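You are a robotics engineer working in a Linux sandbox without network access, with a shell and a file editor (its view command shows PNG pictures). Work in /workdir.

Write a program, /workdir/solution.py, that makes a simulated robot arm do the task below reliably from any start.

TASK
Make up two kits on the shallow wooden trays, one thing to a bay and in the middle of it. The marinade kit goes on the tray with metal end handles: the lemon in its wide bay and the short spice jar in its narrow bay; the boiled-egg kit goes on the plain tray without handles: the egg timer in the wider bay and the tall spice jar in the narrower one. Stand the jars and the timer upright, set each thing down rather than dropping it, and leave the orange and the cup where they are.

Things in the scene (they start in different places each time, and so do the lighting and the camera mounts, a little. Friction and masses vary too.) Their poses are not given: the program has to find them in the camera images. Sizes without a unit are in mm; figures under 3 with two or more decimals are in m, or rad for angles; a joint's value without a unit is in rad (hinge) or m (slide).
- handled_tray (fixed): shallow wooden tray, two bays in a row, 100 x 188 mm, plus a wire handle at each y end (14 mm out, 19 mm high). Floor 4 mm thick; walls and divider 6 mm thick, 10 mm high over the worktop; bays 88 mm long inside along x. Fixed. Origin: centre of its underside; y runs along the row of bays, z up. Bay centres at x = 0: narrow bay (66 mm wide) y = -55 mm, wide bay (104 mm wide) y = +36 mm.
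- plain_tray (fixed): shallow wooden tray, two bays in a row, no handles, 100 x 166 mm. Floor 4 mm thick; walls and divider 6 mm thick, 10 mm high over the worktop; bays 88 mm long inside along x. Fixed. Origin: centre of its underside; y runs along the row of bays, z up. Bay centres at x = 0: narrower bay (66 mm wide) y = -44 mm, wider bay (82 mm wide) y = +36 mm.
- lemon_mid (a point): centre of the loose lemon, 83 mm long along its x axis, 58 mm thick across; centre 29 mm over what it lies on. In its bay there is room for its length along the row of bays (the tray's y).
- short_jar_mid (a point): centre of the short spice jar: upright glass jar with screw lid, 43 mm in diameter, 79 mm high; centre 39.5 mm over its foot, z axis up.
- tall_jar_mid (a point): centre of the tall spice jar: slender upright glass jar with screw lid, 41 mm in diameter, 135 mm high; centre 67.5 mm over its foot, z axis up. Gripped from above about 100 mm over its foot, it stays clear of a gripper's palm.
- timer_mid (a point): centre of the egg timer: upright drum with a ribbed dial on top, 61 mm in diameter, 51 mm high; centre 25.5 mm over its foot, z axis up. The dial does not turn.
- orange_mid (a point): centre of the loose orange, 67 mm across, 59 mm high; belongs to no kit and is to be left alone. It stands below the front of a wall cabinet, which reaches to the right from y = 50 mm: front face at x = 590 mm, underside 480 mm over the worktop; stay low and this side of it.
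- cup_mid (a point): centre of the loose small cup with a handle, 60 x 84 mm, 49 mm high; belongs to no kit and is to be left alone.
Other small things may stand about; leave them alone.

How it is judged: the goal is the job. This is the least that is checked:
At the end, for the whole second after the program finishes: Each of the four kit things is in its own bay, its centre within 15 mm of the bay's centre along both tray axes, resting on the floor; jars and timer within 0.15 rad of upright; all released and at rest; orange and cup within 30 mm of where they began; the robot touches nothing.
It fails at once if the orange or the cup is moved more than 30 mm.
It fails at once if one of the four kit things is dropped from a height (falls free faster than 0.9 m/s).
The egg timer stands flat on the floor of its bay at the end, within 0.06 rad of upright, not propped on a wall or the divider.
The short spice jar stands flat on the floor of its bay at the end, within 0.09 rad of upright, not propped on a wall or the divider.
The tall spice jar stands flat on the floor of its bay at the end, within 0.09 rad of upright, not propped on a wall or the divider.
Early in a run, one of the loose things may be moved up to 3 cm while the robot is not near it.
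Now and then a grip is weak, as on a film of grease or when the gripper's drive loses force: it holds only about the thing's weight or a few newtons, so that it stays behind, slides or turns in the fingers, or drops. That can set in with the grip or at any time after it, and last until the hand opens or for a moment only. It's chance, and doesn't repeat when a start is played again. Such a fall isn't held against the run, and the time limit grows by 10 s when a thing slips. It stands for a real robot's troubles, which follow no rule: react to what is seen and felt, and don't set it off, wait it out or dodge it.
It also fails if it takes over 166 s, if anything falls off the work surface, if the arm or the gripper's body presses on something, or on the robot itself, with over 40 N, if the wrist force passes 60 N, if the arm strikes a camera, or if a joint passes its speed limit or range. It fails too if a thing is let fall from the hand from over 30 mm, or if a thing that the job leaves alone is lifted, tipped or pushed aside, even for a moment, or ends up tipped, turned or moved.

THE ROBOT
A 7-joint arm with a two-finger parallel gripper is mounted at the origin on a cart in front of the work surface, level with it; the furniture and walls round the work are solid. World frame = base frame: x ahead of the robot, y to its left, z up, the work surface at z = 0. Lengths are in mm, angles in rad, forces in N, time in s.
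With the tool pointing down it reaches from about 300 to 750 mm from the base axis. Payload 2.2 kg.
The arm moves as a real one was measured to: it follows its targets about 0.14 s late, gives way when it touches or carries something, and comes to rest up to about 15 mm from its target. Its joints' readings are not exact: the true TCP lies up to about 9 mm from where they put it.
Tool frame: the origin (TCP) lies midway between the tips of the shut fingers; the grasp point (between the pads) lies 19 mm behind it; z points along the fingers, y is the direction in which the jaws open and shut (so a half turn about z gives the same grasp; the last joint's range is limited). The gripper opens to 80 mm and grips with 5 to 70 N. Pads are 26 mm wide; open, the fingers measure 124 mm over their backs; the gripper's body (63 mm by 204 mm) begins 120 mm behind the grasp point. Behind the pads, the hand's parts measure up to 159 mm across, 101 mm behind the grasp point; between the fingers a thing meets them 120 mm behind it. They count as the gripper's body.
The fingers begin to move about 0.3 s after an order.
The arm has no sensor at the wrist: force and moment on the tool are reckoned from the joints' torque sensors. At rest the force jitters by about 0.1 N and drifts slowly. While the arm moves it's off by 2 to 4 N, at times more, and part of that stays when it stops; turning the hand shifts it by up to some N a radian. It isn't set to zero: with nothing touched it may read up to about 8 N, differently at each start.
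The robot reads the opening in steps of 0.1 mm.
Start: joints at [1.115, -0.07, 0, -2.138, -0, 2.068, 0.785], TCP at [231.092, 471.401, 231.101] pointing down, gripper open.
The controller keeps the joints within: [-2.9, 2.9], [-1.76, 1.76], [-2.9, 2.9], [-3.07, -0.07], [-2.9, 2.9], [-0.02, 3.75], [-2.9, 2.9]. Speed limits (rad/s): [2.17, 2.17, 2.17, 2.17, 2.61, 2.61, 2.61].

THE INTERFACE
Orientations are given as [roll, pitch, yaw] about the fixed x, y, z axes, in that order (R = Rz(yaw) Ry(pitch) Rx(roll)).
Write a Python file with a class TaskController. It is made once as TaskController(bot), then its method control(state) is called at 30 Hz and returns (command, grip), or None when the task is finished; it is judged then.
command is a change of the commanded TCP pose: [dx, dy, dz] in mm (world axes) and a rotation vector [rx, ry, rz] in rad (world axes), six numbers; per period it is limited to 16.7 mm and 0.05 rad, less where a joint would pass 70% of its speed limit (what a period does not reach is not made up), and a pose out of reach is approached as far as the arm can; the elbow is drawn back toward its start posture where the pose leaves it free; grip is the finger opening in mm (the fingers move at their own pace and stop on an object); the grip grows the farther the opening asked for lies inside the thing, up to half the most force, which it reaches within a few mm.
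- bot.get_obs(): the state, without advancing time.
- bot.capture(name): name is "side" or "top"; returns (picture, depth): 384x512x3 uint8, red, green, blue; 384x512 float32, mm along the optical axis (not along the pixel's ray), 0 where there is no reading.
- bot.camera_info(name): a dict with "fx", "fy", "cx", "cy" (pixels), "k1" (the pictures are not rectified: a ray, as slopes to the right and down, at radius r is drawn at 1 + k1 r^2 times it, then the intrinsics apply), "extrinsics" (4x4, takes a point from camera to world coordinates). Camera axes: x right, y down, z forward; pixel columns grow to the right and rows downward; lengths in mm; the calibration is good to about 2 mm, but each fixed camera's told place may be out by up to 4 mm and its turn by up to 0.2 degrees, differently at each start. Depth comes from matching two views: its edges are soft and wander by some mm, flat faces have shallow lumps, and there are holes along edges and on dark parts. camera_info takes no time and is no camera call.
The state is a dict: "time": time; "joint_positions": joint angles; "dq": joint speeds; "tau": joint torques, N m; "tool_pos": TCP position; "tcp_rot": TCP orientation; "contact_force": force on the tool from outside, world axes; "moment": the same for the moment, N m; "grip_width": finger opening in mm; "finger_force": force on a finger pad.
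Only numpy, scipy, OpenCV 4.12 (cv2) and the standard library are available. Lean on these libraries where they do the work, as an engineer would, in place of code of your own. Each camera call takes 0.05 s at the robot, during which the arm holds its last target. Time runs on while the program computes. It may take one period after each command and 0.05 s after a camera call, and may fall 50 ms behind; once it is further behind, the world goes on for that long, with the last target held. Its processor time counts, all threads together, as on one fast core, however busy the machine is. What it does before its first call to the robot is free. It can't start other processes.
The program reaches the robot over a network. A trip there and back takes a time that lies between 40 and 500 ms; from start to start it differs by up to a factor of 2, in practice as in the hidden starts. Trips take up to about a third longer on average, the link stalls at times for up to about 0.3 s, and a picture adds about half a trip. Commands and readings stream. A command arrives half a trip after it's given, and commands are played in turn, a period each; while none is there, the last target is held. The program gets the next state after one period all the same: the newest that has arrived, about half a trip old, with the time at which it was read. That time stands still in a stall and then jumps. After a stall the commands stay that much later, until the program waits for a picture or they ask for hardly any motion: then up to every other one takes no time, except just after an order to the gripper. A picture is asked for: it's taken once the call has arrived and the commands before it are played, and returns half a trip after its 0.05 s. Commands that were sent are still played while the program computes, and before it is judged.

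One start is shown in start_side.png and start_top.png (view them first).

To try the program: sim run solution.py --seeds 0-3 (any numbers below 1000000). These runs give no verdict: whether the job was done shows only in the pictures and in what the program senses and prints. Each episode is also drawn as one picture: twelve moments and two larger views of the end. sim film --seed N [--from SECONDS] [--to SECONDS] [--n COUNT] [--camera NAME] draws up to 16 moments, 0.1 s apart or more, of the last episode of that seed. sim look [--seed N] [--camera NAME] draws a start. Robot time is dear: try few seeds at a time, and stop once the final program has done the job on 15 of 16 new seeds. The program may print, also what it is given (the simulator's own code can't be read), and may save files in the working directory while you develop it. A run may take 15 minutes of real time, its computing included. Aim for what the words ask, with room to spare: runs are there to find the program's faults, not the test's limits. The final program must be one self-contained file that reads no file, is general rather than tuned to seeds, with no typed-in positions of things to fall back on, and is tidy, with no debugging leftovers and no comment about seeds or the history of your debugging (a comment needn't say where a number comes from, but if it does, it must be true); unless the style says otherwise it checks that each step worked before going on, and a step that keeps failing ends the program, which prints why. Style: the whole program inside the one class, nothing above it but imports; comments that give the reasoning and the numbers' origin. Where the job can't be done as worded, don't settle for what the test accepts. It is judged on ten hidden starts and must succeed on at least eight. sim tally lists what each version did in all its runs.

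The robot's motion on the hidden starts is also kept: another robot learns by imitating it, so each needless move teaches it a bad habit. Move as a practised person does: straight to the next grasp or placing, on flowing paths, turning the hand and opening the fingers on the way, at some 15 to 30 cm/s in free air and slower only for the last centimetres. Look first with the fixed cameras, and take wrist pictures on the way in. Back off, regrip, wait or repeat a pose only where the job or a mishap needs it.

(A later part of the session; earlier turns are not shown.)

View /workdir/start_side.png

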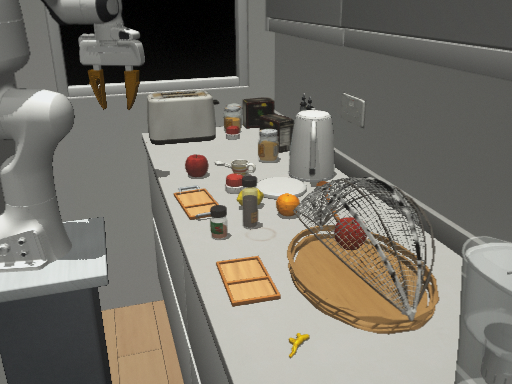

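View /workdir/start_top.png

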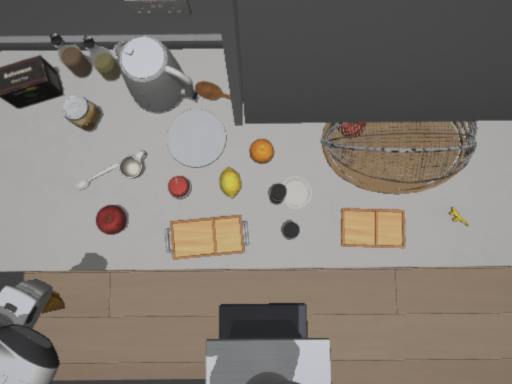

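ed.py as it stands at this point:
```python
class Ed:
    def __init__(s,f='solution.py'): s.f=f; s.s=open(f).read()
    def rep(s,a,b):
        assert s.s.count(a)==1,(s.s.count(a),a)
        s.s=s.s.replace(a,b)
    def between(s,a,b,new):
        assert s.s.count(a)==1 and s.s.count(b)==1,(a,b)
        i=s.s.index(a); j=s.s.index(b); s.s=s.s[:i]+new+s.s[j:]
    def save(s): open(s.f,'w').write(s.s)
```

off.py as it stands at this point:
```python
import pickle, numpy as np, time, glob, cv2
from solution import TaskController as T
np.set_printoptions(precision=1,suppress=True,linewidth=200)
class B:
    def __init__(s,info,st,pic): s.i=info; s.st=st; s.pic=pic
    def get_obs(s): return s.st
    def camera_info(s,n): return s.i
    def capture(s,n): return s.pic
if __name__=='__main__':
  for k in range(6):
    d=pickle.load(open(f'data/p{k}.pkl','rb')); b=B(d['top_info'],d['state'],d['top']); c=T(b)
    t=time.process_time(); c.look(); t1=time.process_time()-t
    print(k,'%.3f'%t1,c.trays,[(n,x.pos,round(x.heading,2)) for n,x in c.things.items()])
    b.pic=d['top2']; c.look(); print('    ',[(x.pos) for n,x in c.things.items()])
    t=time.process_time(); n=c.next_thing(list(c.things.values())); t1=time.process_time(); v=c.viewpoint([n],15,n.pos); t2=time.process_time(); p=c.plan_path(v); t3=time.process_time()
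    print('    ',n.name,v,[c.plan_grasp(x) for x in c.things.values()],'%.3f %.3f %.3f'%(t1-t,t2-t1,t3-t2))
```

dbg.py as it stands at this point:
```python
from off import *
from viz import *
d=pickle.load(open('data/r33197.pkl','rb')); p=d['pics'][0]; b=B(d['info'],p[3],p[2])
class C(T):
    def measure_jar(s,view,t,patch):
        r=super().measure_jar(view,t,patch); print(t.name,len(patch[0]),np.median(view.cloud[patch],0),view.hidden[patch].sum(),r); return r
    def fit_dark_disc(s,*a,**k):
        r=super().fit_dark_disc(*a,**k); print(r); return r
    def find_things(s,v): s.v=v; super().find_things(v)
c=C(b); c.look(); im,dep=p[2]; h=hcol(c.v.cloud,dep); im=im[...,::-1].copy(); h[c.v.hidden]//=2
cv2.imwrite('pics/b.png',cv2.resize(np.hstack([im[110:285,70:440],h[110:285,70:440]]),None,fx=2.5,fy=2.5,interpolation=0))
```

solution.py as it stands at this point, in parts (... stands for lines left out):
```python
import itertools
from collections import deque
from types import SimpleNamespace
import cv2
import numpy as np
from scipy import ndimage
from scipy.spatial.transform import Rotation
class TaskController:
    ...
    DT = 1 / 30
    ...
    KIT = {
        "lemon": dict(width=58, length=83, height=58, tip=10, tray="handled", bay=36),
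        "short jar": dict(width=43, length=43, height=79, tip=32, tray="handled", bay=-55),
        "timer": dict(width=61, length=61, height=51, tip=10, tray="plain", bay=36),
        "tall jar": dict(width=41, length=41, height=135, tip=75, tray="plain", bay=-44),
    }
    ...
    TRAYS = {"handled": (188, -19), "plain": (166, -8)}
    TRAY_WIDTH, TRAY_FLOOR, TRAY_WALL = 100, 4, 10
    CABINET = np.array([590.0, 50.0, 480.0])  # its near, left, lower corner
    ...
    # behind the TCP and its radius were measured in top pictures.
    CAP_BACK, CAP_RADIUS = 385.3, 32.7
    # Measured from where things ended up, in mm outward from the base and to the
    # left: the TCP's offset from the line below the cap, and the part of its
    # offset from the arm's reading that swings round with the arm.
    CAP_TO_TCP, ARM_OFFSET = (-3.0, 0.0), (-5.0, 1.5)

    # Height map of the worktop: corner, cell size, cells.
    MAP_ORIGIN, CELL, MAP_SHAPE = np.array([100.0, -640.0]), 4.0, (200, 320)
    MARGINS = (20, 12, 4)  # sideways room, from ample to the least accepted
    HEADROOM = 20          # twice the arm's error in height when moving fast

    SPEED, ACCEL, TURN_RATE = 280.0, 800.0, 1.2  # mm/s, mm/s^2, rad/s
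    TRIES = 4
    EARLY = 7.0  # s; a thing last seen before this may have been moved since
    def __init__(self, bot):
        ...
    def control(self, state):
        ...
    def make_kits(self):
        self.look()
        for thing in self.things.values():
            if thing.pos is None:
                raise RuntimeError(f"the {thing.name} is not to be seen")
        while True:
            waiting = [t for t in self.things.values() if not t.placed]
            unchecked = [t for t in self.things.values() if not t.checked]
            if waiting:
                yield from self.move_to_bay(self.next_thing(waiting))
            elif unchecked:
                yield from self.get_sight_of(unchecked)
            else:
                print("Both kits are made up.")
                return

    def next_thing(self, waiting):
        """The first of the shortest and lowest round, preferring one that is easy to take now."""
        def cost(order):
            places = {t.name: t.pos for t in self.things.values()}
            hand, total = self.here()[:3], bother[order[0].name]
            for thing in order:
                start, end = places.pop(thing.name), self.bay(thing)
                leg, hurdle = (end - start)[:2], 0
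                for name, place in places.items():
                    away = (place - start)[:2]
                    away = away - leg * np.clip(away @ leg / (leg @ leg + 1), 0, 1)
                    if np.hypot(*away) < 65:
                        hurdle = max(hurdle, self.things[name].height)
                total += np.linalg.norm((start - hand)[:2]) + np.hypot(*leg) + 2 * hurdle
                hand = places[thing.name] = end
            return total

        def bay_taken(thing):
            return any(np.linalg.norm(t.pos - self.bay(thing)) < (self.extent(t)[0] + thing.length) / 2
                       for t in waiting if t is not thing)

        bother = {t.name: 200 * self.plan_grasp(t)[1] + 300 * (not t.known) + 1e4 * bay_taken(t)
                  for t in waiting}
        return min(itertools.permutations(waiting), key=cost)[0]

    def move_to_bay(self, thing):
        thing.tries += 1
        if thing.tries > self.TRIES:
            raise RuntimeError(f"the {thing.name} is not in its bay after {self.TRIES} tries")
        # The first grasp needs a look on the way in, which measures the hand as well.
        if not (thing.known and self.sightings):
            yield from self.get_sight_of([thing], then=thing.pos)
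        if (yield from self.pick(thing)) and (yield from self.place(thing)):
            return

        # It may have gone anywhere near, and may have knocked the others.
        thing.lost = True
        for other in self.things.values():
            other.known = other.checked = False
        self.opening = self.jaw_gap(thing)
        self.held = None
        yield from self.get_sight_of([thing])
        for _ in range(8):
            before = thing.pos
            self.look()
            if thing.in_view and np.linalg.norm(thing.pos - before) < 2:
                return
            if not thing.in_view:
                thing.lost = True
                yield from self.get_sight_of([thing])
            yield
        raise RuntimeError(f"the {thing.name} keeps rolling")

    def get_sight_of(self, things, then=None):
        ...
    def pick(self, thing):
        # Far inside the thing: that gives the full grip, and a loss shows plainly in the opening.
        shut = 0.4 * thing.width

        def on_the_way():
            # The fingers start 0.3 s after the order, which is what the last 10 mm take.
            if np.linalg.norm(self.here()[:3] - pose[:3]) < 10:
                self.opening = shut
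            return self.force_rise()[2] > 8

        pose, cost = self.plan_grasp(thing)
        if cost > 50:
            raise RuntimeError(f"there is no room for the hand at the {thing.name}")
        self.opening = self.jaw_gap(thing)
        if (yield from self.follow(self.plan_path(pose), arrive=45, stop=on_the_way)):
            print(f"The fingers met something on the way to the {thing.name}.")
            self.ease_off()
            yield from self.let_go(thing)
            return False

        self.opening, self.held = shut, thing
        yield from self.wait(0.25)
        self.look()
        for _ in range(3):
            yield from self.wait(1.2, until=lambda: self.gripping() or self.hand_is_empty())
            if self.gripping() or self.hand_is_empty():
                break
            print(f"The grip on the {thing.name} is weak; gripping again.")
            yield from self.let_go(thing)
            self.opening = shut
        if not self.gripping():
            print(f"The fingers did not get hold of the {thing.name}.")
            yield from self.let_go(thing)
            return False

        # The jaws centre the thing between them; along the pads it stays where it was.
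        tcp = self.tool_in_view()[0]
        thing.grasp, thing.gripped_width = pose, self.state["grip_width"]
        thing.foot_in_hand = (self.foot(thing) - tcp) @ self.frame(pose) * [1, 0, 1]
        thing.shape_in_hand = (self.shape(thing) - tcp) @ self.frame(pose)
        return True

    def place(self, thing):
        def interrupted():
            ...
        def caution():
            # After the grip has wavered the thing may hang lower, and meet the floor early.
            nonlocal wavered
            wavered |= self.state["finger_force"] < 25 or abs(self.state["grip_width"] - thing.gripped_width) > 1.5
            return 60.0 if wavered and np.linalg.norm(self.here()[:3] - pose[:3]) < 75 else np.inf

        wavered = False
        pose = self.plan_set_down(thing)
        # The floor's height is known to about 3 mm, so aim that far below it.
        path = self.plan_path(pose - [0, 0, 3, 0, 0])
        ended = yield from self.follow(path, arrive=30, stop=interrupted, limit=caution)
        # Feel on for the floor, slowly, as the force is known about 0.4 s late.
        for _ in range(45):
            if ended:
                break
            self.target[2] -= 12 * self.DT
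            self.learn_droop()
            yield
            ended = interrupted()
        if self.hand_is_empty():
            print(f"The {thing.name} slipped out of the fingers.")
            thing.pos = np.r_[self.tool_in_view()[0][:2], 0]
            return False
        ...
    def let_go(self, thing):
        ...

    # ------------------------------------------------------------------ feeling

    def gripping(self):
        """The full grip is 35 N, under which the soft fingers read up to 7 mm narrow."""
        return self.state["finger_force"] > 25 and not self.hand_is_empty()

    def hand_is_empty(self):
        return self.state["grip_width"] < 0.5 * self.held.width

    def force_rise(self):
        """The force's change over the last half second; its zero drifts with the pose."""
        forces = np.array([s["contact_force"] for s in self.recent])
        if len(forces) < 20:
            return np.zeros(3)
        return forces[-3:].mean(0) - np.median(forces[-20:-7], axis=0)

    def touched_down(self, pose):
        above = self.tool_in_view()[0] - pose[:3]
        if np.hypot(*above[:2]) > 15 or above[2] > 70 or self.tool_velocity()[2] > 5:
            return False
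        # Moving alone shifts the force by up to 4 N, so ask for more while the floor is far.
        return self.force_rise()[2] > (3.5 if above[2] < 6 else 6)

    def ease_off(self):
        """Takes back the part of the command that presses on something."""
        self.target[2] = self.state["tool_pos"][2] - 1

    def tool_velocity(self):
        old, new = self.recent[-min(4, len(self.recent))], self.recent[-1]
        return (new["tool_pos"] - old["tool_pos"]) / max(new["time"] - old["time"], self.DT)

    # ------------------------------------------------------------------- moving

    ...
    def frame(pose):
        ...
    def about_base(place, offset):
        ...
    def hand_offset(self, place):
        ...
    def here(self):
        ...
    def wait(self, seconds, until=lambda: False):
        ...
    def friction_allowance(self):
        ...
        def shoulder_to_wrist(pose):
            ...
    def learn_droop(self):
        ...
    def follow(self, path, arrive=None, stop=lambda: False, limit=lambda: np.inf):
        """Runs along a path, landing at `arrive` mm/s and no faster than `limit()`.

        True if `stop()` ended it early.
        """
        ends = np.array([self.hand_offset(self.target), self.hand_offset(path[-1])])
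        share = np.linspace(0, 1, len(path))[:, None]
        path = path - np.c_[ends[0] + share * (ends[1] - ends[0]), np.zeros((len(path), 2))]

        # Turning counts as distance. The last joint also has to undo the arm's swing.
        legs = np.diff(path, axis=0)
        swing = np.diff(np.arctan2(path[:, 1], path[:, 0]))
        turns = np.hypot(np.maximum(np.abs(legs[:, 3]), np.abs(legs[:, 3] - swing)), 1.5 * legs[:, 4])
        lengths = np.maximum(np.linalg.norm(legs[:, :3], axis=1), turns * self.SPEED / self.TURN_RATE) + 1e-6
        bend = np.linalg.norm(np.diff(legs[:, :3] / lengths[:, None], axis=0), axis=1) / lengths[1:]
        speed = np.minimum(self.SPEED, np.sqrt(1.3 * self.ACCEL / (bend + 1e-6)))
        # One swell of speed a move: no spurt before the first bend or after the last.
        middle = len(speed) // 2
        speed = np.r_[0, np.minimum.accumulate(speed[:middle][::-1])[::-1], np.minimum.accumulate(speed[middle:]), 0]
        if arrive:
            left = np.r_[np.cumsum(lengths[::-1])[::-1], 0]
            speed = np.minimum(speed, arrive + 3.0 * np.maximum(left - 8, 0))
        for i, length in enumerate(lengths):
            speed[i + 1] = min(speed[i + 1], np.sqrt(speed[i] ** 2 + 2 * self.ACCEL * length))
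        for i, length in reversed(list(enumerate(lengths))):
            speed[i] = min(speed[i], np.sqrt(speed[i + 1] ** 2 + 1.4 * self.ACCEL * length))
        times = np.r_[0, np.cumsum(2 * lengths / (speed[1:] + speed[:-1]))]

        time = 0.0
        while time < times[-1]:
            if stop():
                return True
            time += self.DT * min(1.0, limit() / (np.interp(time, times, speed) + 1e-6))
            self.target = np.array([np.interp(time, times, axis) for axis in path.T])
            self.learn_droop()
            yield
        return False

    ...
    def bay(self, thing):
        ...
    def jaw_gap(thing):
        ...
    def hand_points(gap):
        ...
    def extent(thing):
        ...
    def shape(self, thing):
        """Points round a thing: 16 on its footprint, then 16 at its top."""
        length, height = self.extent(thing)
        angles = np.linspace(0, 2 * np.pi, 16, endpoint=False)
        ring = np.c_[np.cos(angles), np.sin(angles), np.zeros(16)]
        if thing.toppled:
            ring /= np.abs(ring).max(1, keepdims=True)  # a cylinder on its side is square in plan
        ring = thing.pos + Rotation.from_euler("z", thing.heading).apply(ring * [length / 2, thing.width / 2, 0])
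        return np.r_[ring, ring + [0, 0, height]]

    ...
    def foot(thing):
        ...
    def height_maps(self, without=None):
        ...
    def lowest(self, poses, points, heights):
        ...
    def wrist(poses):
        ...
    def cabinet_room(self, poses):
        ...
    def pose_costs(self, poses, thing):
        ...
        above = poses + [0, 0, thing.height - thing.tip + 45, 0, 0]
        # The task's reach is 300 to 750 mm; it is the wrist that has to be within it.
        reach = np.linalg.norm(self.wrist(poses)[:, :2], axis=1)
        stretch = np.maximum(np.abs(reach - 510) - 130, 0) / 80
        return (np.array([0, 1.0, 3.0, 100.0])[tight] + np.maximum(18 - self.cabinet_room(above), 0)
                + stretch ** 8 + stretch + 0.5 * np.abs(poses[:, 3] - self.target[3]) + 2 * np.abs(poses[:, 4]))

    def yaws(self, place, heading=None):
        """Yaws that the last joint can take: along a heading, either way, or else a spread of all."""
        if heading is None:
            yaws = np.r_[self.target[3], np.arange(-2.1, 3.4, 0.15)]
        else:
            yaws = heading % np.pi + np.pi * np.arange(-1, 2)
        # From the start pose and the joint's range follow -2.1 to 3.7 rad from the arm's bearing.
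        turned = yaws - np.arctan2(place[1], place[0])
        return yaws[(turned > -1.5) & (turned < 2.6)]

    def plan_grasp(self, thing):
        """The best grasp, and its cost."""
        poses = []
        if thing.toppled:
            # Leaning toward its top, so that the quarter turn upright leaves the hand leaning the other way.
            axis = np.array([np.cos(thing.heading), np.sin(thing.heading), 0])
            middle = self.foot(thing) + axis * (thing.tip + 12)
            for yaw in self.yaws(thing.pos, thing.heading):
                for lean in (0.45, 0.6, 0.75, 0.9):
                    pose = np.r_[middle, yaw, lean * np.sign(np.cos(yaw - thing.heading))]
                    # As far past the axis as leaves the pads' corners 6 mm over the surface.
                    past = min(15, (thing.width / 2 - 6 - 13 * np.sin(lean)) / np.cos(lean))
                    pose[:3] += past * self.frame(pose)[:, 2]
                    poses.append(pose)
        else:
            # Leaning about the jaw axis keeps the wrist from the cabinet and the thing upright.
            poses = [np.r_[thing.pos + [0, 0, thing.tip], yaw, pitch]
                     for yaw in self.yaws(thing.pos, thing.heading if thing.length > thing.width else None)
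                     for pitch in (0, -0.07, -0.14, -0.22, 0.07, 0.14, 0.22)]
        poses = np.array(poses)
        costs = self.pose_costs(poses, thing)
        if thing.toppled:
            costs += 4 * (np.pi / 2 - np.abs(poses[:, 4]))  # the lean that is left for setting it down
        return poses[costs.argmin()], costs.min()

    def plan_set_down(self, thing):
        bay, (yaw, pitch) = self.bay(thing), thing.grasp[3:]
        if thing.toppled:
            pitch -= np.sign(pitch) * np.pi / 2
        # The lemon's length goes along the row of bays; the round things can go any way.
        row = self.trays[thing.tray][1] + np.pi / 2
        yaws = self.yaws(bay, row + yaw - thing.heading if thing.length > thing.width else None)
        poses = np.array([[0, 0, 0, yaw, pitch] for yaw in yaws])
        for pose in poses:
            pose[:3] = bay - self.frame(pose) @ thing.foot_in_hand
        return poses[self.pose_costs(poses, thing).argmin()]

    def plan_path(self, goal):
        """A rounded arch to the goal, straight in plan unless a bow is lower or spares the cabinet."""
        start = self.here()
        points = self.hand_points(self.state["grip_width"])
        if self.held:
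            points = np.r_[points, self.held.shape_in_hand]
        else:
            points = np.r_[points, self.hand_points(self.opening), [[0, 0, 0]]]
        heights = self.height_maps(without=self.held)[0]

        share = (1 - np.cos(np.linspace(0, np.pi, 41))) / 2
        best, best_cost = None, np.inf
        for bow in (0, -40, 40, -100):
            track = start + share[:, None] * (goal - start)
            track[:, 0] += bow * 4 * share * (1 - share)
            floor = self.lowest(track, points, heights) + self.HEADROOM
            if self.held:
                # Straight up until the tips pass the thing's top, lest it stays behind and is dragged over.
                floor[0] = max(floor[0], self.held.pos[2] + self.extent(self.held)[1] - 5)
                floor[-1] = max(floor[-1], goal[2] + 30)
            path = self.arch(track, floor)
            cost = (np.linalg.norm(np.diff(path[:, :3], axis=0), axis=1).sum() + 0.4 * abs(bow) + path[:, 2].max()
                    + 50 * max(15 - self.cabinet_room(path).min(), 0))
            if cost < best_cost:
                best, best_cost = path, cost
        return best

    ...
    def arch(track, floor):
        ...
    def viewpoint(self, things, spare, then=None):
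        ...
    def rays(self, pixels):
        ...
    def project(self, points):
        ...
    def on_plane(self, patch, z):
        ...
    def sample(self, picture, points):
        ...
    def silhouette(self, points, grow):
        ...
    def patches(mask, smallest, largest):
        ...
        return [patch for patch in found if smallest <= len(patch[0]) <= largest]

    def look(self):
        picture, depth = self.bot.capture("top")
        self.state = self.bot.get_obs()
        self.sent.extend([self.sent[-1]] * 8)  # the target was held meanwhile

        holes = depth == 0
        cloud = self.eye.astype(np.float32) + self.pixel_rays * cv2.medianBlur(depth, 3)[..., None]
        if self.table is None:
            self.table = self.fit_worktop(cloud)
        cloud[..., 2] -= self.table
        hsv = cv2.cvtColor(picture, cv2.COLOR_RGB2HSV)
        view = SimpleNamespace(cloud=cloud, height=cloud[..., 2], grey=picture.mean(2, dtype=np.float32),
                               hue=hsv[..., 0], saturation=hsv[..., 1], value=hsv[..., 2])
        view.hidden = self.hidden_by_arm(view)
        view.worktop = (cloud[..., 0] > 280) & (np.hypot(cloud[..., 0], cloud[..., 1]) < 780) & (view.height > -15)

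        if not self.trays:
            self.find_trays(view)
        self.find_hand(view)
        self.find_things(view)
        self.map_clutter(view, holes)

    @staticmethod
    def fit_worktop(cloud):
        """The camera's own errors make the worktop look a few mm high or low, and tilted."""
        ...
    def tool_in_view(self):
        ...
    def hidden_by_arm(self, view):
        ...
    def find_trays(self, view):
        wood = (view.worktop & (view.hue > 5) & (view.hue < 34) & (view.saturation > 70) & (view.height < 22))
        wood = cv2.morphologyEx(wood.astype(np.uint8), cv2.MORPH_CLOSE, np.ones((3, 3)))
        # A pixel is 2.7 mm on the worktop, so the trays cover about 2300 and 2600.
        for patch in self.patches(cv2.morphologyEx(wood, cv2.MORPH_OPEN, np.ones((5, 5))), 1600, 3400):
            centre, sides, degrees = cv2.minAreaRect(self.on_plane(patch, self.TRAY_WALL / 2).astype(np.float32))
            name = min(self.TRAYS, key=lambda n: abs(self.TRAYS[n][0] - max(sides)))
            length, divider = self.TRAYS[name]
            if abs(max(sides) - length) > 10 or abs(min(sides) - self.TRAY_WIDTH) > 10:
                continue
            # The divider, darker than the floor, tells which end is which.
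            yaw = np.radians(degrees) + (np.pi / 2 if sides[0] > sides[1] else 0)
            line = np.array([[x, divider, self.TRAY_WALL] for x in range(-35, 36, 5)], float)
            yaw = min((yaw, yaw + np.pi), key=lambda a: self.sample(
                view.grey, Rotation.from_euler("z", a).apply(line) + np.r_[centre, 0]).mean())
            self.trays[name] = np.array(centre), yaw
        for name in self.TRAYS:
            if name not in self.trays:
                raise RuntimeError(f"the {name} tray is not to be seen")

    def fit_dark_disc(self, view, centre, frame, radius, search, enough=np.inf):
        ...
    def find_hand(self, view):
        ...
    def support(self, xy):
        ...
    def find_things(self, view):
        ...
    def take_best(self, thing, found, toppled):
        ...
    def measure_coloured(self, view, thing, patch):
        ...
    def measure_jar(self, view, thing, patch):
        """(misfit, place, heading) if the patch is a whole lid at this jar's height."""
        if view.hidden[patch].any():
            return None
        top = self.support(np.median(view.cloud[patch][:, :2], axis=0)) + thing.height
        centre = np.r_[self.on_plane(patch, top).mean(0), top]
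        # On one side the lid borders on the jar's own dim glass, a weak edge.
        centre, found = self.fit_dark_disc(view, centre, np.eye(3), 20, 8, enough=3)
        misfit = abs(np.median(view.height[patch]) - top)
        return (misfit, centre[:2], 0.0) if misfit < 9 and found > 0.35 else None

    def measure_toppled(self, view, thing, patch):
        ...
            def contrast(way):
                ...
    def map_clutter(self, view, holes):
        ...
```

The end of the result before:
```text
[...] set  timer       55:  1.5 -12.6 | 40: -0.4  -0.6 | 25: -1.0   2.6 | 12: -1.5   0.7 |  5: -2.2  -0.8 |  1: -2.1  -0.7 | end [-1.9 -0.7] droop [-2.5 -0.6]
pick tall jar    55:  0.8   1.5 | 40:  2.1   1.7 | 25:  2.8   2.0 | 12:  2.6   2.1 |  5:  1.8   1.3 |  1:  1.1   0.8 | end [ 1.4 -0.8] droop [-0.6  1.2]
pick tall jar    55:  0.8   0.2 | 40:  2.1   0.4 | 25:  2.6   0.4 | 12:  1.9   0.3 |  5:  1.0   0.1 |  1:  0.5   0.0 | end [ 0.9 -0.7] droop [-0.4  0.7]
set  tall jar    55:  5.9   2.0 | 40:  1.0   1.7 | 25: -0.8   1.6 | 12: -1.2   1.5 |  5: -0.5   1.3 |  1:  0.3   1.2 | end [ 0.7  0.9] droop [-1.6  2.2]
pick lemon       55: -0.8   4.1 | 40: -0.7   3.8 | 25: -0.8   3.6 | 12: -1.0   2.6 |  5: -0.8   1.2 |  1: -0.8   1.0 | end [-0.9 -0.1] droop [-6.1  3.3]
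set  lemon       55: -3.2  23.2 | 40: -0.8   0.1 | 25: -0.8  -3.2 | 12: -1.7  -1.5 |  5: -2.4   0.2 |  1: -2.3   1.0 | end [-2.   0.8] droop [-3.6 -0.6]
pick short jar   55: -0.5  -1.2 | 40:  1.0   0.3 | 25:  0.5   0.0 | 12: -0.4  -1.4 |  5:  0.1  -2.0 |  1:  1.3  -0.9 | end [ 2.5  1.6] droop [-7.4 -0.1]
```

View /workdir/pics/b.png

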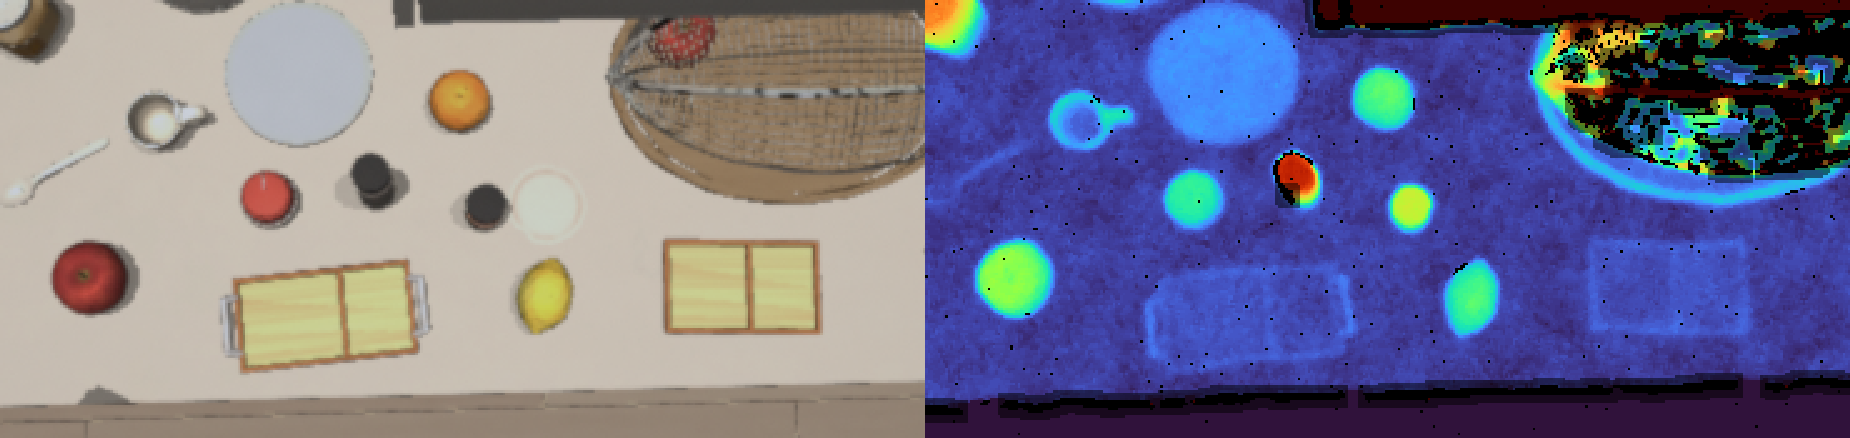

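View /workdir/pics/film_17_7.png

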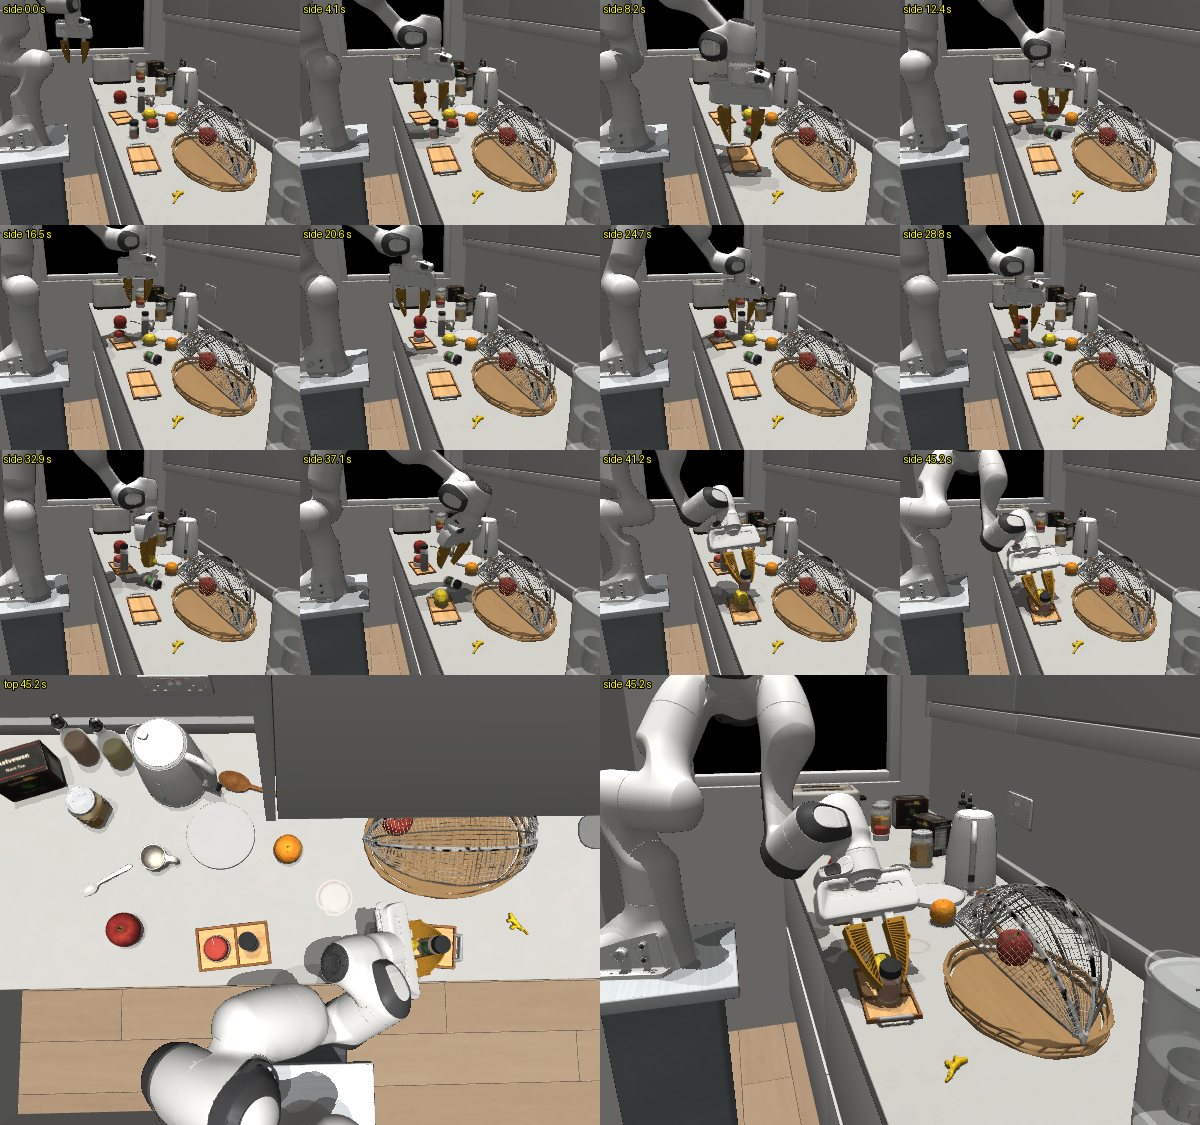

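```bash
cd /workdir; cat > kin.py <<'E'
import numpy as np, pickle
from scipy.spatial.transform import Rotation as R
np.set_printoptions(precision=2,suppress=True,linewidth=200)
DH=((0,333,0),(0,0,-1),(0,316,1),(82.5,0,1),(-82.5,384,-1),(0,0,1),(88,0,1))
def fk(q):
    T=np.eye(4); ax=[]
    for (a,d,al),t in zip(DH,q):
        ca,sa=np.cos(al*np.pi/2),np.sin(al*np.pi/2); c,s=np.cos(t),np.sin(t)
        T=T@np.array([[c,-s,0,a],[s*ca,c*ca,-sa,-sa*d],[s*sa,c*sa,ca,ca*d],[0,0,0,1]]); ax.append(T)
    return ax
if __name__=='__main__':
    L=pickle.load(open('data/r35930.pkl','rb'))['log']
    for l in L[::150]:
        st=l[0]; T=fk(st['joint_positions'])[-1]; print((st['tool_pos']-T[:3,3])@T[:3,:3],R.from_matrix(T[:3,:3].T@R.from_euler('xyz',st['tcp_rot']).as_matrix()).as_rotvec())
    for i,l in enumerate(L):
        if 35<l[0]['time'] and i%6==0: print('%.2f'%l[0]['time'],l[1],l[0]['joint_positions'],l[0]['dq'])
E
python3 kin.py
```

```text
[ -0.   -0.  312.3] [ 0.   -0.   -0.78]
[  0.   -0.  312.3] [ 0.    0.   -0.79]
[  0.   -0.  312.3] [ 0.    0.   -0.78]
[  0.   -0.  312.3] [ 0.    0.   -0.78]
[  0.   -0.  312.3] [ 0.    0.   -0.79]
[ -0.   -0.  312.3] [ 0.   -0.   -0.78]
[ -0.    0.  312.3] [ 0.   -0.   -0.79]
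[ -0.   -0.  312.3] [ 0.   -0.   -0.79]
35.09 [ 422.65 -232.37   11.57   -1.65   -0.07] [-0.25  0.19 -0.22 -2.49 -0.06  2.69  2.01] [-0.02  0.    0.01 -0.    0.    0.01 -0.  ]
35.30 [ 422.67 -232.36   15.58   -1.65   -0.07] [-0.25  0.19 -0.22 -2.49 -0.06  2.69  2.01] [-0.01 -0.    0.02 -0.   -0.    0.01  0.01]
35.49 [ 422.78 -232.24   41.89   -1.65   -0.07] [-0.26  0.19 -0.21 -2.49 -0.06  2.69  2.01] [-0.04  0.    0.05  0.    0.   -0.    0.01]
35.70 [ 422.86 -232.04   70.86   -1.65   -0.07] [-0.27  0.19 -0.2  -2.48 -0.06  2.69  2.01] [-0.04 -0.05  0.03  0.02 -0.   -0.07  0.01]
35.88 [ 419.28 -222.9    96.26   -1.61   -0.03] [-0.28  0.16 -0.2  -2.48 -0.07  2.65  2.01] [-0.04 -0.3   0.04  0.07 -0.04 -0.37  0.02]
36.10 [ 415.42 -197.04  108.01   -1.5     0.09] [-0.29  0.08 -0.19 -2.46 -0.07  2.55  2.01] [-0.06 -0.39  0.06  0.06 -0.   -0.46  0.  ]
36.29 [ 423.3  -167.88  110.73   -1.37    0.23] [-0.3   0.01 -0.18 -2.46 -0.03  2.46  1.94] [-0.05 -0.32  0.02 -0.    0.56 -0.52 -0.87]
36.49 [ 444.33 -138.7   110.63   -1.25    0.37] [-0.31 -0.03 -0.18 -2.45  0.1   2.35  1.73] [-0.03 -0.05  0.    0.13  0.66 -0.61 -1.07]
36.69 [ 478.58 -109.48  103.67   -1.12    0.5 ] [-0.31 -0.02 -0.17 -2.4   0.21  2.22  1.54] [-0.    0.23  0.09  0.45  0.48 -0.73 -0.78]
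36.89 [508.54 -90.05  78.07  -1.04   0.59] [-0.31  0.07 -0.14 -2.26  0.29  2.06  1.42] [-0.02  0.71  0.22  0.92  0.31 -0.81 -0.51]
37.09 [511.77 -88.09  46.15  -1.03   0.6 ] [-0.32  0.25 -0.08 -2.04  0.34  1.9   1.34] [-0.04  1.08  0.29  1.23  0.13 -0.69 -0.25]
37.30 [511.84 -88.01  27.2   -1.03   0.6 ] [-0.32  0.47 -0.03 -1.83  0.35  1.83  1.31] [-0.03  0.85  0.15  0.62  0.    0.01 -0.11]
37.49 [511.89 -87.97  16.59  -1.03   0.6 ] [-0.34  0.58 -0.02 -1.76  0.35  1.84  1.29] [-0.09  0.35  0.07  0.1  -0.    0.12 -0.1 ]
37.68 [511.91 -87.95  11.17  -1.03   0.6 ] [-0.35  0.62 -0.   -1.76  0.35  1.86  1.28] [-0.07  0.07  0.07 -0.    0.    0.08 -0.02]
37.90 [511.91 -87.95  11.17  -1.03   0.6 ] [-0.36  0.63  0.01 -1.76  0.35  1.87  1.27] [-0.04  0.03  0.06  0.   -0.    0.06 -0.  ]
38.41 [511.85 -88.    22.31  -1.03   0.6 ] [-0.38  0.63  0.03 -1.76  0.35  1.88  1.27] [-0.01  0.    0.01  0.   -0.    0.   -0.  ]
38.66 [506.32 -93.38  61.34  -1.04   0.57] [-0.38  0.63  0.03 -1.76  0.35  1.88  1.27] [-0.01 -0.    0.    0.    0.   -0.    0.  ]
38.86 [ 485.1  -115.49   92.59   -1.08    0.42] [-0.39  0.63  0.04 -1.76  0.35  1.88  1.27] [-0.05 -0.07  0.04 -0.   -0.   -0.05 -0.  ]
39.05 [ 464.66 -139.93  108.72   -1.13    0.27] [-0.4   0.58  0.04 -1.77  0.34  1.87  1.28] [-0.08 -0.59  0.   -0.34 -0.14  0.06  0.07]
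39.27 [ 447.41 -164.35  117.94   -1.18    0.11] [-0.41  0.39  0.03 -1.93  0.29  1.96  1.31] [-0.   -1.03 -0.09 -0.98 -0.31  0.64  0.24]
39.45 [ 433.37 -188.76  123.1    -1.22   -0.05] [-0.41  0.21  0.02 -2.12  0.22  2.09  1.37] [ 0.   -0.88 -0.04 -0.99 -0.43  0.77  0.4 ]
39.67 [ 422.51 -213.16  125.4    -1.27   -0.2 ] [-0.41  0.05  0.01 -2.31  0.11  2.26  1.48] [ 0.   -0.59 -0.   -0.78 -0.64  0.77  0.63]
39.87 [ 414.85 -237.56  125.66   -1.32   -0.36] [-0.41 -0.05  0.01 -2.45 -0.05  2.41  1.63] [-0.01 -0.41  0.   -0.61 -0.92  0.69  0.91]
40.07 [ 410.38 -261.96  125.07   -1.36   -0.52] [-0.43 -0.12  0.03 -2.55 -0.26  2.53  1.85] [-0.28 -0.24  0.2  -0.44 -1.28  0.55  1.24]
40.23 [ 409.1  -286.35  123.81   -1.41   -0.67] [-0.49 -0.14  0.07 -2.61 -0.49  2.61  2.07] [-0.44 -0.07  0.34 -0.25 -1.59  0.36  1.55]
40.47 [ 410.93 -310.25  121.52   -1.46   -0.83] [-0.6  -0.14  0.16 -2.64 -0.91  2.64  2.48] [-0.36  0.    0.34 -0.07 -1.72 -0.02  1.75]
40.65 [ 413.92 -326.69  117.22   -1.49   -0.93] [-0.65 -0.13  0.22 -2.65 -1.18  2.6   2.77] [-0.45  0.12  0.57 -0.   -0.87 -0.27  1.11]
40.86 [ 415.2  -332.51  102.39   -1.5    -0.97] [-0.86 -0.12  0.46 -2.64 -1.23  2.58  2.86] [-1.41 -0.    1.44  0.07  0.    0.    0.12]
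41.05 [ 415.15 -332.71   84.41   -1.5    -0.97] [-1.15 -0.13  0.74 -2.63 -1.23  2.6   2.88] [-1.55 -0.08  1.5   0.08 -0.    0.23  0.05]
41.26 [ 415.07 -332.79   66.42   -1.5    -0.97] [-1.48 -0.17  1.05 -2.62 -1.21  2.67  2.88] [-1.54 -0.31  1.48 -0.    0.22  0.44  0.  ]
41.45 [ 415.01 -332.86   52.46   -1.5    -0.97] [-1.74 -0.25  1.31 -2.62 -1.16  2.78  2.88] [-1.13 -0.54  1.08 -0.07  0.32  0.62 -0.  ]
41.62 [ 414.98 -332.89   44.71   -1.5    -0.97] [-1.9  -0.35  1.46 -2.64 -1.1   2.89  2.88] [-0.72 -0.67  0.7  -0.14  0.35  0.64  0.  ]
41.86 [ 414.95 -332.92   39.05   -1.5    -0.97] [-2.02 -0.5   1.57 -2.67 -1.02  3.01  2.88] [-0.29 -0.52  0.3  -0.07  0.24  0.38  0.  ]
42.07 [ 414.95 -332.92   36.6    -1.5    -0.97] [-2.06 -0.58  1.62 -2.67 -0.98  3.07  2.88] [-0.2  -0.25  0.2   0.    0.19  0.19 -0.02]
42.25 [ 414.95 -332.92   34.2    -1.5    -0.97] [-2.09 -0.61  1.65 -2.67 -0.94  3.09  2.87] [-0.12 -0.13  0.14  0.01  0.19  0.08 -0.09]
42.47 [ 414.95 -332.92   31.8    -1.5    -0.97] [-2.12 -0.64  1.68 -2.67 -0.9   3.11  2.85] [-0.14 -0.1   0.18  0.04  0.2   0.11 -0.09]
42.67 [ 414.95 -332.92   29.4    -1.5    -0.97] [-2.14 -0.66  1.72 -2.66 -0.86  3.13  2.83] [-0.11 -0.14  0.15  0.    0.19  0.13 -0.07]
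42.87 [ 414.95 -332.92   27.     -1.5    -0.97] [-2.16 -0.69  1.75 -2.66 -0.83  3.15  2.82] [-0.08 -0.15  0.14  0.    0.18  0.12 -0.05]
43.06 [ 414.95 -332.92   24.6    -1.5    -0.97] [-2.17 -0.72  1.77 -2.66 -0.79  3.17  2.81] [-0.03 -0.13  0.05  0.01  0.17  0.05 -0.08]
43.27 [ 414.95 -332.92   22.2    -1.5    -0.97] [-2.17 -0.73  1.78 -2.66 -0.76  3.18  2.79] [-0.   -0.05  0.03  0.    0.13  0.   -0.09]
43.36 [ 414.95 -332.92   19.8    -1.5    -0.97] [-2.17 -0.74  1.78 -2.66 -0.75  3.18  2.78] [-0.01 -0.03  0.03  0.01  0.13 -0.   -0.09]
```

```bash
cd /workdir; python3 - <<'E'
from ed import Ed
e=Ed()
e.rep('''    # Height map of''','''    # The arm's links (a, d, quarter turns of twist), which reproduce its TCP readings, and the task's joint ranges.
    LINKS = ((0, 333, 0), (0, 0, -1), (0, 316, 1), (82.5, 0, 1), (-82.5, 384, -1), (0, 0, 1), (88, 0, 1))
    WRIST_TO_TCP = 312.3
    JOINT_RANGES = np.array([[-2.9, 2.9], [-1.76, 1.76], [-2.9, 2.9], [-3.07, -0.07],
                             [-2.9, 2.9], [-0.02, 3.75], [-2.9, 2.9]])

    # Height map of''')
e.between('''        self.look()
        for thing in self.things.values():
            if thing.pos is None:''','''        while True:
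            waiting''','''        yield from self.survey()
''')
e.rep('''    def next_thing(self, waiting):''','''    def survey(self):
        """Finds everything from the start pose, where the arm hides none of it."""
        for _ in range(4):
            self.look()
            missing = ([f"{name} tray" for name in self.TRAYS if name not in self.trays]
                       or [t.name for t in self.things.values() if t.pos is None])
            if not missing:
                return
            yield
        raise RuntimeError(f"the {' and the '.join(missing)} cannot be found")

    def next_thing(self, waiting):''')
e.rep('''        for name in self.TRAYS:
            if name not in self.trays:
                raise RuntimeError(f"the {name} tray is not to be seen")
''','')
e.rep('''        if not self.trays:
            self.find_trays(view)
        self.find_hand(view)
''','''        if len(self.trays) < len(self.TRAYS):
            self.find_trays(view)
            if len(self.trays) < len(self.TRAYS):
                return
        self.find_hand(view)
''')
e.rep('''        holes = depth == 0
''','''        # Small holes take the depth of their far rim. Large ones come out at the camera, and count as hidden.
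        holes = depth == 0
        depth = np.where(holes, cv2.dilate(depth, np.ones((3, 3))), depth)
        depth = np.where(depth == 0, cv2.dilate(depth, np.ones((7, 7))), depth)
''')
e.rep('''        misfit = abs(np.median(view.height[patch]) - top)
        return (misfit, centre[:2], 0.0) if misfit < 9 and found > 0.35 else None
''','''        # A lid is level, which the tall jar's dark flank at the short jar's height is not.
        middle = self.silhouette(centre + 11 * np.r_[np.eye(3)[:2], -np.eye(3)[:2]], 0)
        misfit = np.percentile(np.abs(view.height[middle] - top), 70)
        return (misfit, centre[:2], 0.0) if misfit < 12 and found > 0.35 else None
''')
# gripping
e.rep('''            yield from self.wait(1.2, until=lambda: self.gripping() or self.hand_is_empty())
''','''            yield from self.wait(2.0, until=lambda: self.gripping() or self.hand_is_empty() or self.jaws_stalled())
''')
e.rep('''    def hand_is_empty(self):''','''    def jaws_stalled(self):
        widths = [s["grip_width"] for s in self.recent][-5:]
        return np.ptp(widths) < 0.3 and widths[-1] < self.held.width + 4

    def hand_is_empty(self):''')
e.between('    def touched_down(self, pose):','    def ease_off(self):','''    def touched_down(self, pose):
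        above = self.tool_in_view()[0] - pose[:3]
        if np.hypot(*above[:2]) > 15 or above[2] > 70:
            return False
        rise = self.force_rise()[2]
        if above[2] < 6:
            # In a weak grip the floor pushes the thing up the fingers unfelt; 7 mm down it must be standing.
            return rise > 3.5 or above[2] < -7
        # Moving alone shifts the force by up to 4 N, so up here the hand has to be held up as well.
        return rise > 12 or (rise > 6 and abs(self.tool_velocity()[2]) < 25)

''')
e.rep('''            thing.pos = np.r_[self.tool_in_view()[0][:2], 0]
''','''            last_held = next((s for s in reversed(self.recent) if s["finger_force"] > 2), self.recent[0])
            thing.pos = np.r_[last_held["tool_pos"][:2], 0]
''')
e.rep('''                # Straight up until the tips pass the thing's top, lest it stays behind and is dragged over.
                floor[0] = max(floor[0], self.held.pos[2] + self.extent(self.held)[1] - 5)
                floor[-1] = max(floor[-1], goal[2] + 30)
''','''                # Straight up and down for as far as the thing could slide in the fingers,
                # so that a slip does not drag it over or into a tray's wall.
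                slide = self.held.height - self.held.tip - 5
                floor[[0, -1]] = np.maximum(floor[[0, -1]], track[[0, -1], 2] + slide)
''')
e.rep('''            track[:, 0] += bow''','''            track[:, 3] = start[3] + turned * (goal[3] - start[3])
            track[:, 0] += bow''')
e.rep('''        best, best_cost = None, np.inf
''','''        # Where the lean changes, yaw while the hand is most nearly upright.
        turned = np.cumsum(np.diff(share, prepend=0) / (0.3 + np.abs(start[4] + share * (goal[4] - start[4]))) ** 3)
        turned /= turned[-1]
        best, best_cost = None, np.inf
''')
e.rep("1.5 * legs[:, 4])","2.2 * legs[:, 4])")
e.rep("# Turning counts as distance. The last joint also has to undo the arm's swing.","# Turning counts as distance. The last joint also has to undo the arm's swing,\n        # and a change of lean turns the wrist's joints up to 2.2 times as far.")
e.rep('''    def yaws(self, place''','''    def within_joint_ranges(self, pose):
        """Solves for the joints, elbow up, leaning the hand step by step; True if they have room to spare."""
        bearing, free = np.arctan2(pose[1], pose[0]), [0, 1, 3, 4, 5, 6]
        joints = np.array([bearing, 0.2, 0, -2.3, 0, 2.5, bearing - pose[3] + np.pi / 4])
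        for lean in np.r_[0, 0, np.linspace(0, 1, 10), 1, 1]:
            links = [np.eye(4)]
            for (a, d, twist), q in zip(self.LINKS, joints):
                c, s, level = np.cos(q), np.sin(q), 1 - abs(twist)
                links.append(links[-1] @ [[c, -s, 0, a], [s * level, c * level, -twist, -twist * d],
                                          [s * twist, c * twist, level, level * d], [0, 0, 0, 1]])
            axes, origins = np.array(links)[1:, :3, 2], np.array(links)[1:, :3, 3]
            tcp = origins[-1] + self.WRIST_TO_TCP * axes[-1]
            tool = Rotation.from_matrix(links[-1][:3, :3]) * Rotation.from_euler("z", -np.pi / 4)
            wanted = Rotation.from_matrix(self.frame(pose * [1, 1, 1, 1, lean]))
            error = np.r_[pose[:3] - tcp, (wanted * tool.inv()).as_rotvec()]
            joints[free] += np.linalg.lstsq(np.c_[np.cross(axes, tcp - origins), axes][free].T, error, rcond=None)[0]
        room = np.abs(joints - self.JOINT_RANGES.mean(1)) < np.ptp(self.JOINT_RANGES, axis=1) / 2 - 0.25
        # Toward pi in joint 6 the tool lines up with the forearm, and the wrist would spin.
        return np.abs(error).max() < 1 and room.all() and joints[5] < 2.8

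    def cheapest(self, poses, costs):
        """The pose of least cost, and that cost; strongly leaning ones must also suit the joints."""
        for i in np.argsort(costs):
            if abs(poses[i, 4]) < 0.3 or self.within_joint_ranges(poses[i]):
                return poses[i], costs[i]
        return poses[0], 100.0

    def yaws(self, place''')
e.rep("        return poses[costs.argmin()], costs.min()\n","        return self.cheapest(poses, costs)\n")
e.rep("        return poses[self.pose_costs(poses, thing).argmin()]\n","        return self.cheapest(poses, self.pose_costs(poses, thing))[0]\n")
e.rep('''        if thing.toppled:
            costs += 4 * (np.pi / 2 - np.abs(poses[:, 4]))  # the lean that is left for setting it down
''','''        if thing.toppled:
            costs += 6 * (np.pi / 2 - np.abs(poses[:, 4]))  # the lean that is left for setting it down
''')
e.rep("turned > -1.5) & (turned < 2.6)]","turned > -1.7) & (turned < 3.2)]")
e.rep("np.arange(-2.1, 3.4, 0.15)","np.arange(-2.4, 3.7, 0.15)")
e.rep("np.pi * np.arange(-1, 2)","np.pi * np.arange(-1, 2)")
e.save()
E
cat > dbg.py <<'E'
from off import *
# replay all stored pictures through the perception; force-rise statistics
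for f in sorted(glob.glob('data/r*')+glob.glob('old/r*')):
    d=pickle.load(open(f,'rb')); p=d['pics'][0]; b=B(d['info'],p[3],p[2]); c=T(b); o=[]
    for p in d['pics']:
        b.st=p[3]; b.pic=p[2]; c.held=c.things.get(p[4]); k=len(c.sightings); c.look(); o.append(''.join(n[:2] for n,t in c.things.items() if t.in_view)+('' if len(c.sightings)>k else '!'))
    print(f,' '.join(o))
    L=d['log']; c.recent.clear(); m1=m2=0
    for l in L:
        if not c.recent or l[0]['time']>c.recent[-1]['time']: c.recent.append(l[0])
        r=c.force_rise()[2]
        if l[4] is None and l[0]['finger_force']<1: m1=max(m1,r)
        elif l[4] and l[0]['tool_pos'][2]>c.KIT[l[4]]['tip']+12: m2=max(m2,r)
    print('   rise empty %.1f held %.1f'%(m1,m2))
# feasibility of leaning poses
for name,pos in (('near',[420,110,35]),('far',[420,-320,35]),('far',[420,-240,15]),('back',[540,100,15])):
    for lean in (.45,.7,.97,1.12):
        print(name,lean,''.join('#' if any(c.within_joint_ranges(np.r_[pos,y,s*lean]) for s in(1,-1) for y in c.yaws(np.array(pos),a) if np.cos(y-a)*s>0) else '.' for a in np.radians(np.arange(0,360,10))))
E
OMP_NUM_THREADS=1 python3 dbg.py
```

```text
data/r33197.pkl leshtita!
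   rise empty 0.0 held 0.0
data/r35930.pkl leshtita! shtita letita letita letita ta ta le letita letita letita letita letita letita le   tita tita!
   rise empty 5.2 held 8.3
old/r33305.pkl leshtita! shtita tita letita lesh leshti lesh sh shta tita letita!
   rise empty 3.7 held 2.8
old/r34171.pkl leshtita! leshtita leshti leshti shtita shtita ta ta ta lesh leshtita
   rise empty 4.6 held 3.1
old/r34200.pkl leshtita! leshtita letita letita ti leshti tita ta shtita ta lesh leshti
   rise empty 6.3 held 2.1
old/r35523.pkl leshtita! leshtita leshta shta ti lesh shta tita shtita shtita tita tita leshtita
   rise empty 9.7 held 2.2
old/r35748.pkl leshtita! leti ta leshta lesh le le letita shtita tita leshtita!
   rise empty 4.4 held 3.0
old/r35926.pkl leshtita! leshtita shtita shtita tita tita le leshti leta lesh leshti
   rise empty 5.9 held 2.9
near 0.45 ###############.........############
near 0.7 ##################...###############
near 0.97 ################........############
near 1.12 ################........############
far 0.45 ###########........#################
far 0.7 ############.....###################
far 0.97 #############...##############.....#
far 1.12 .############...#############.......
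far 0.45 ###########.........################
far 0.7 ##############...###################
far 0.97 ##############...###################
far 1.12 ##############...##############.....
back 0.45 ###############.........############
back 0.7 #################.....##############
back 0.97 .....#############...#############..
back 1.12 .......###########...###########....
```

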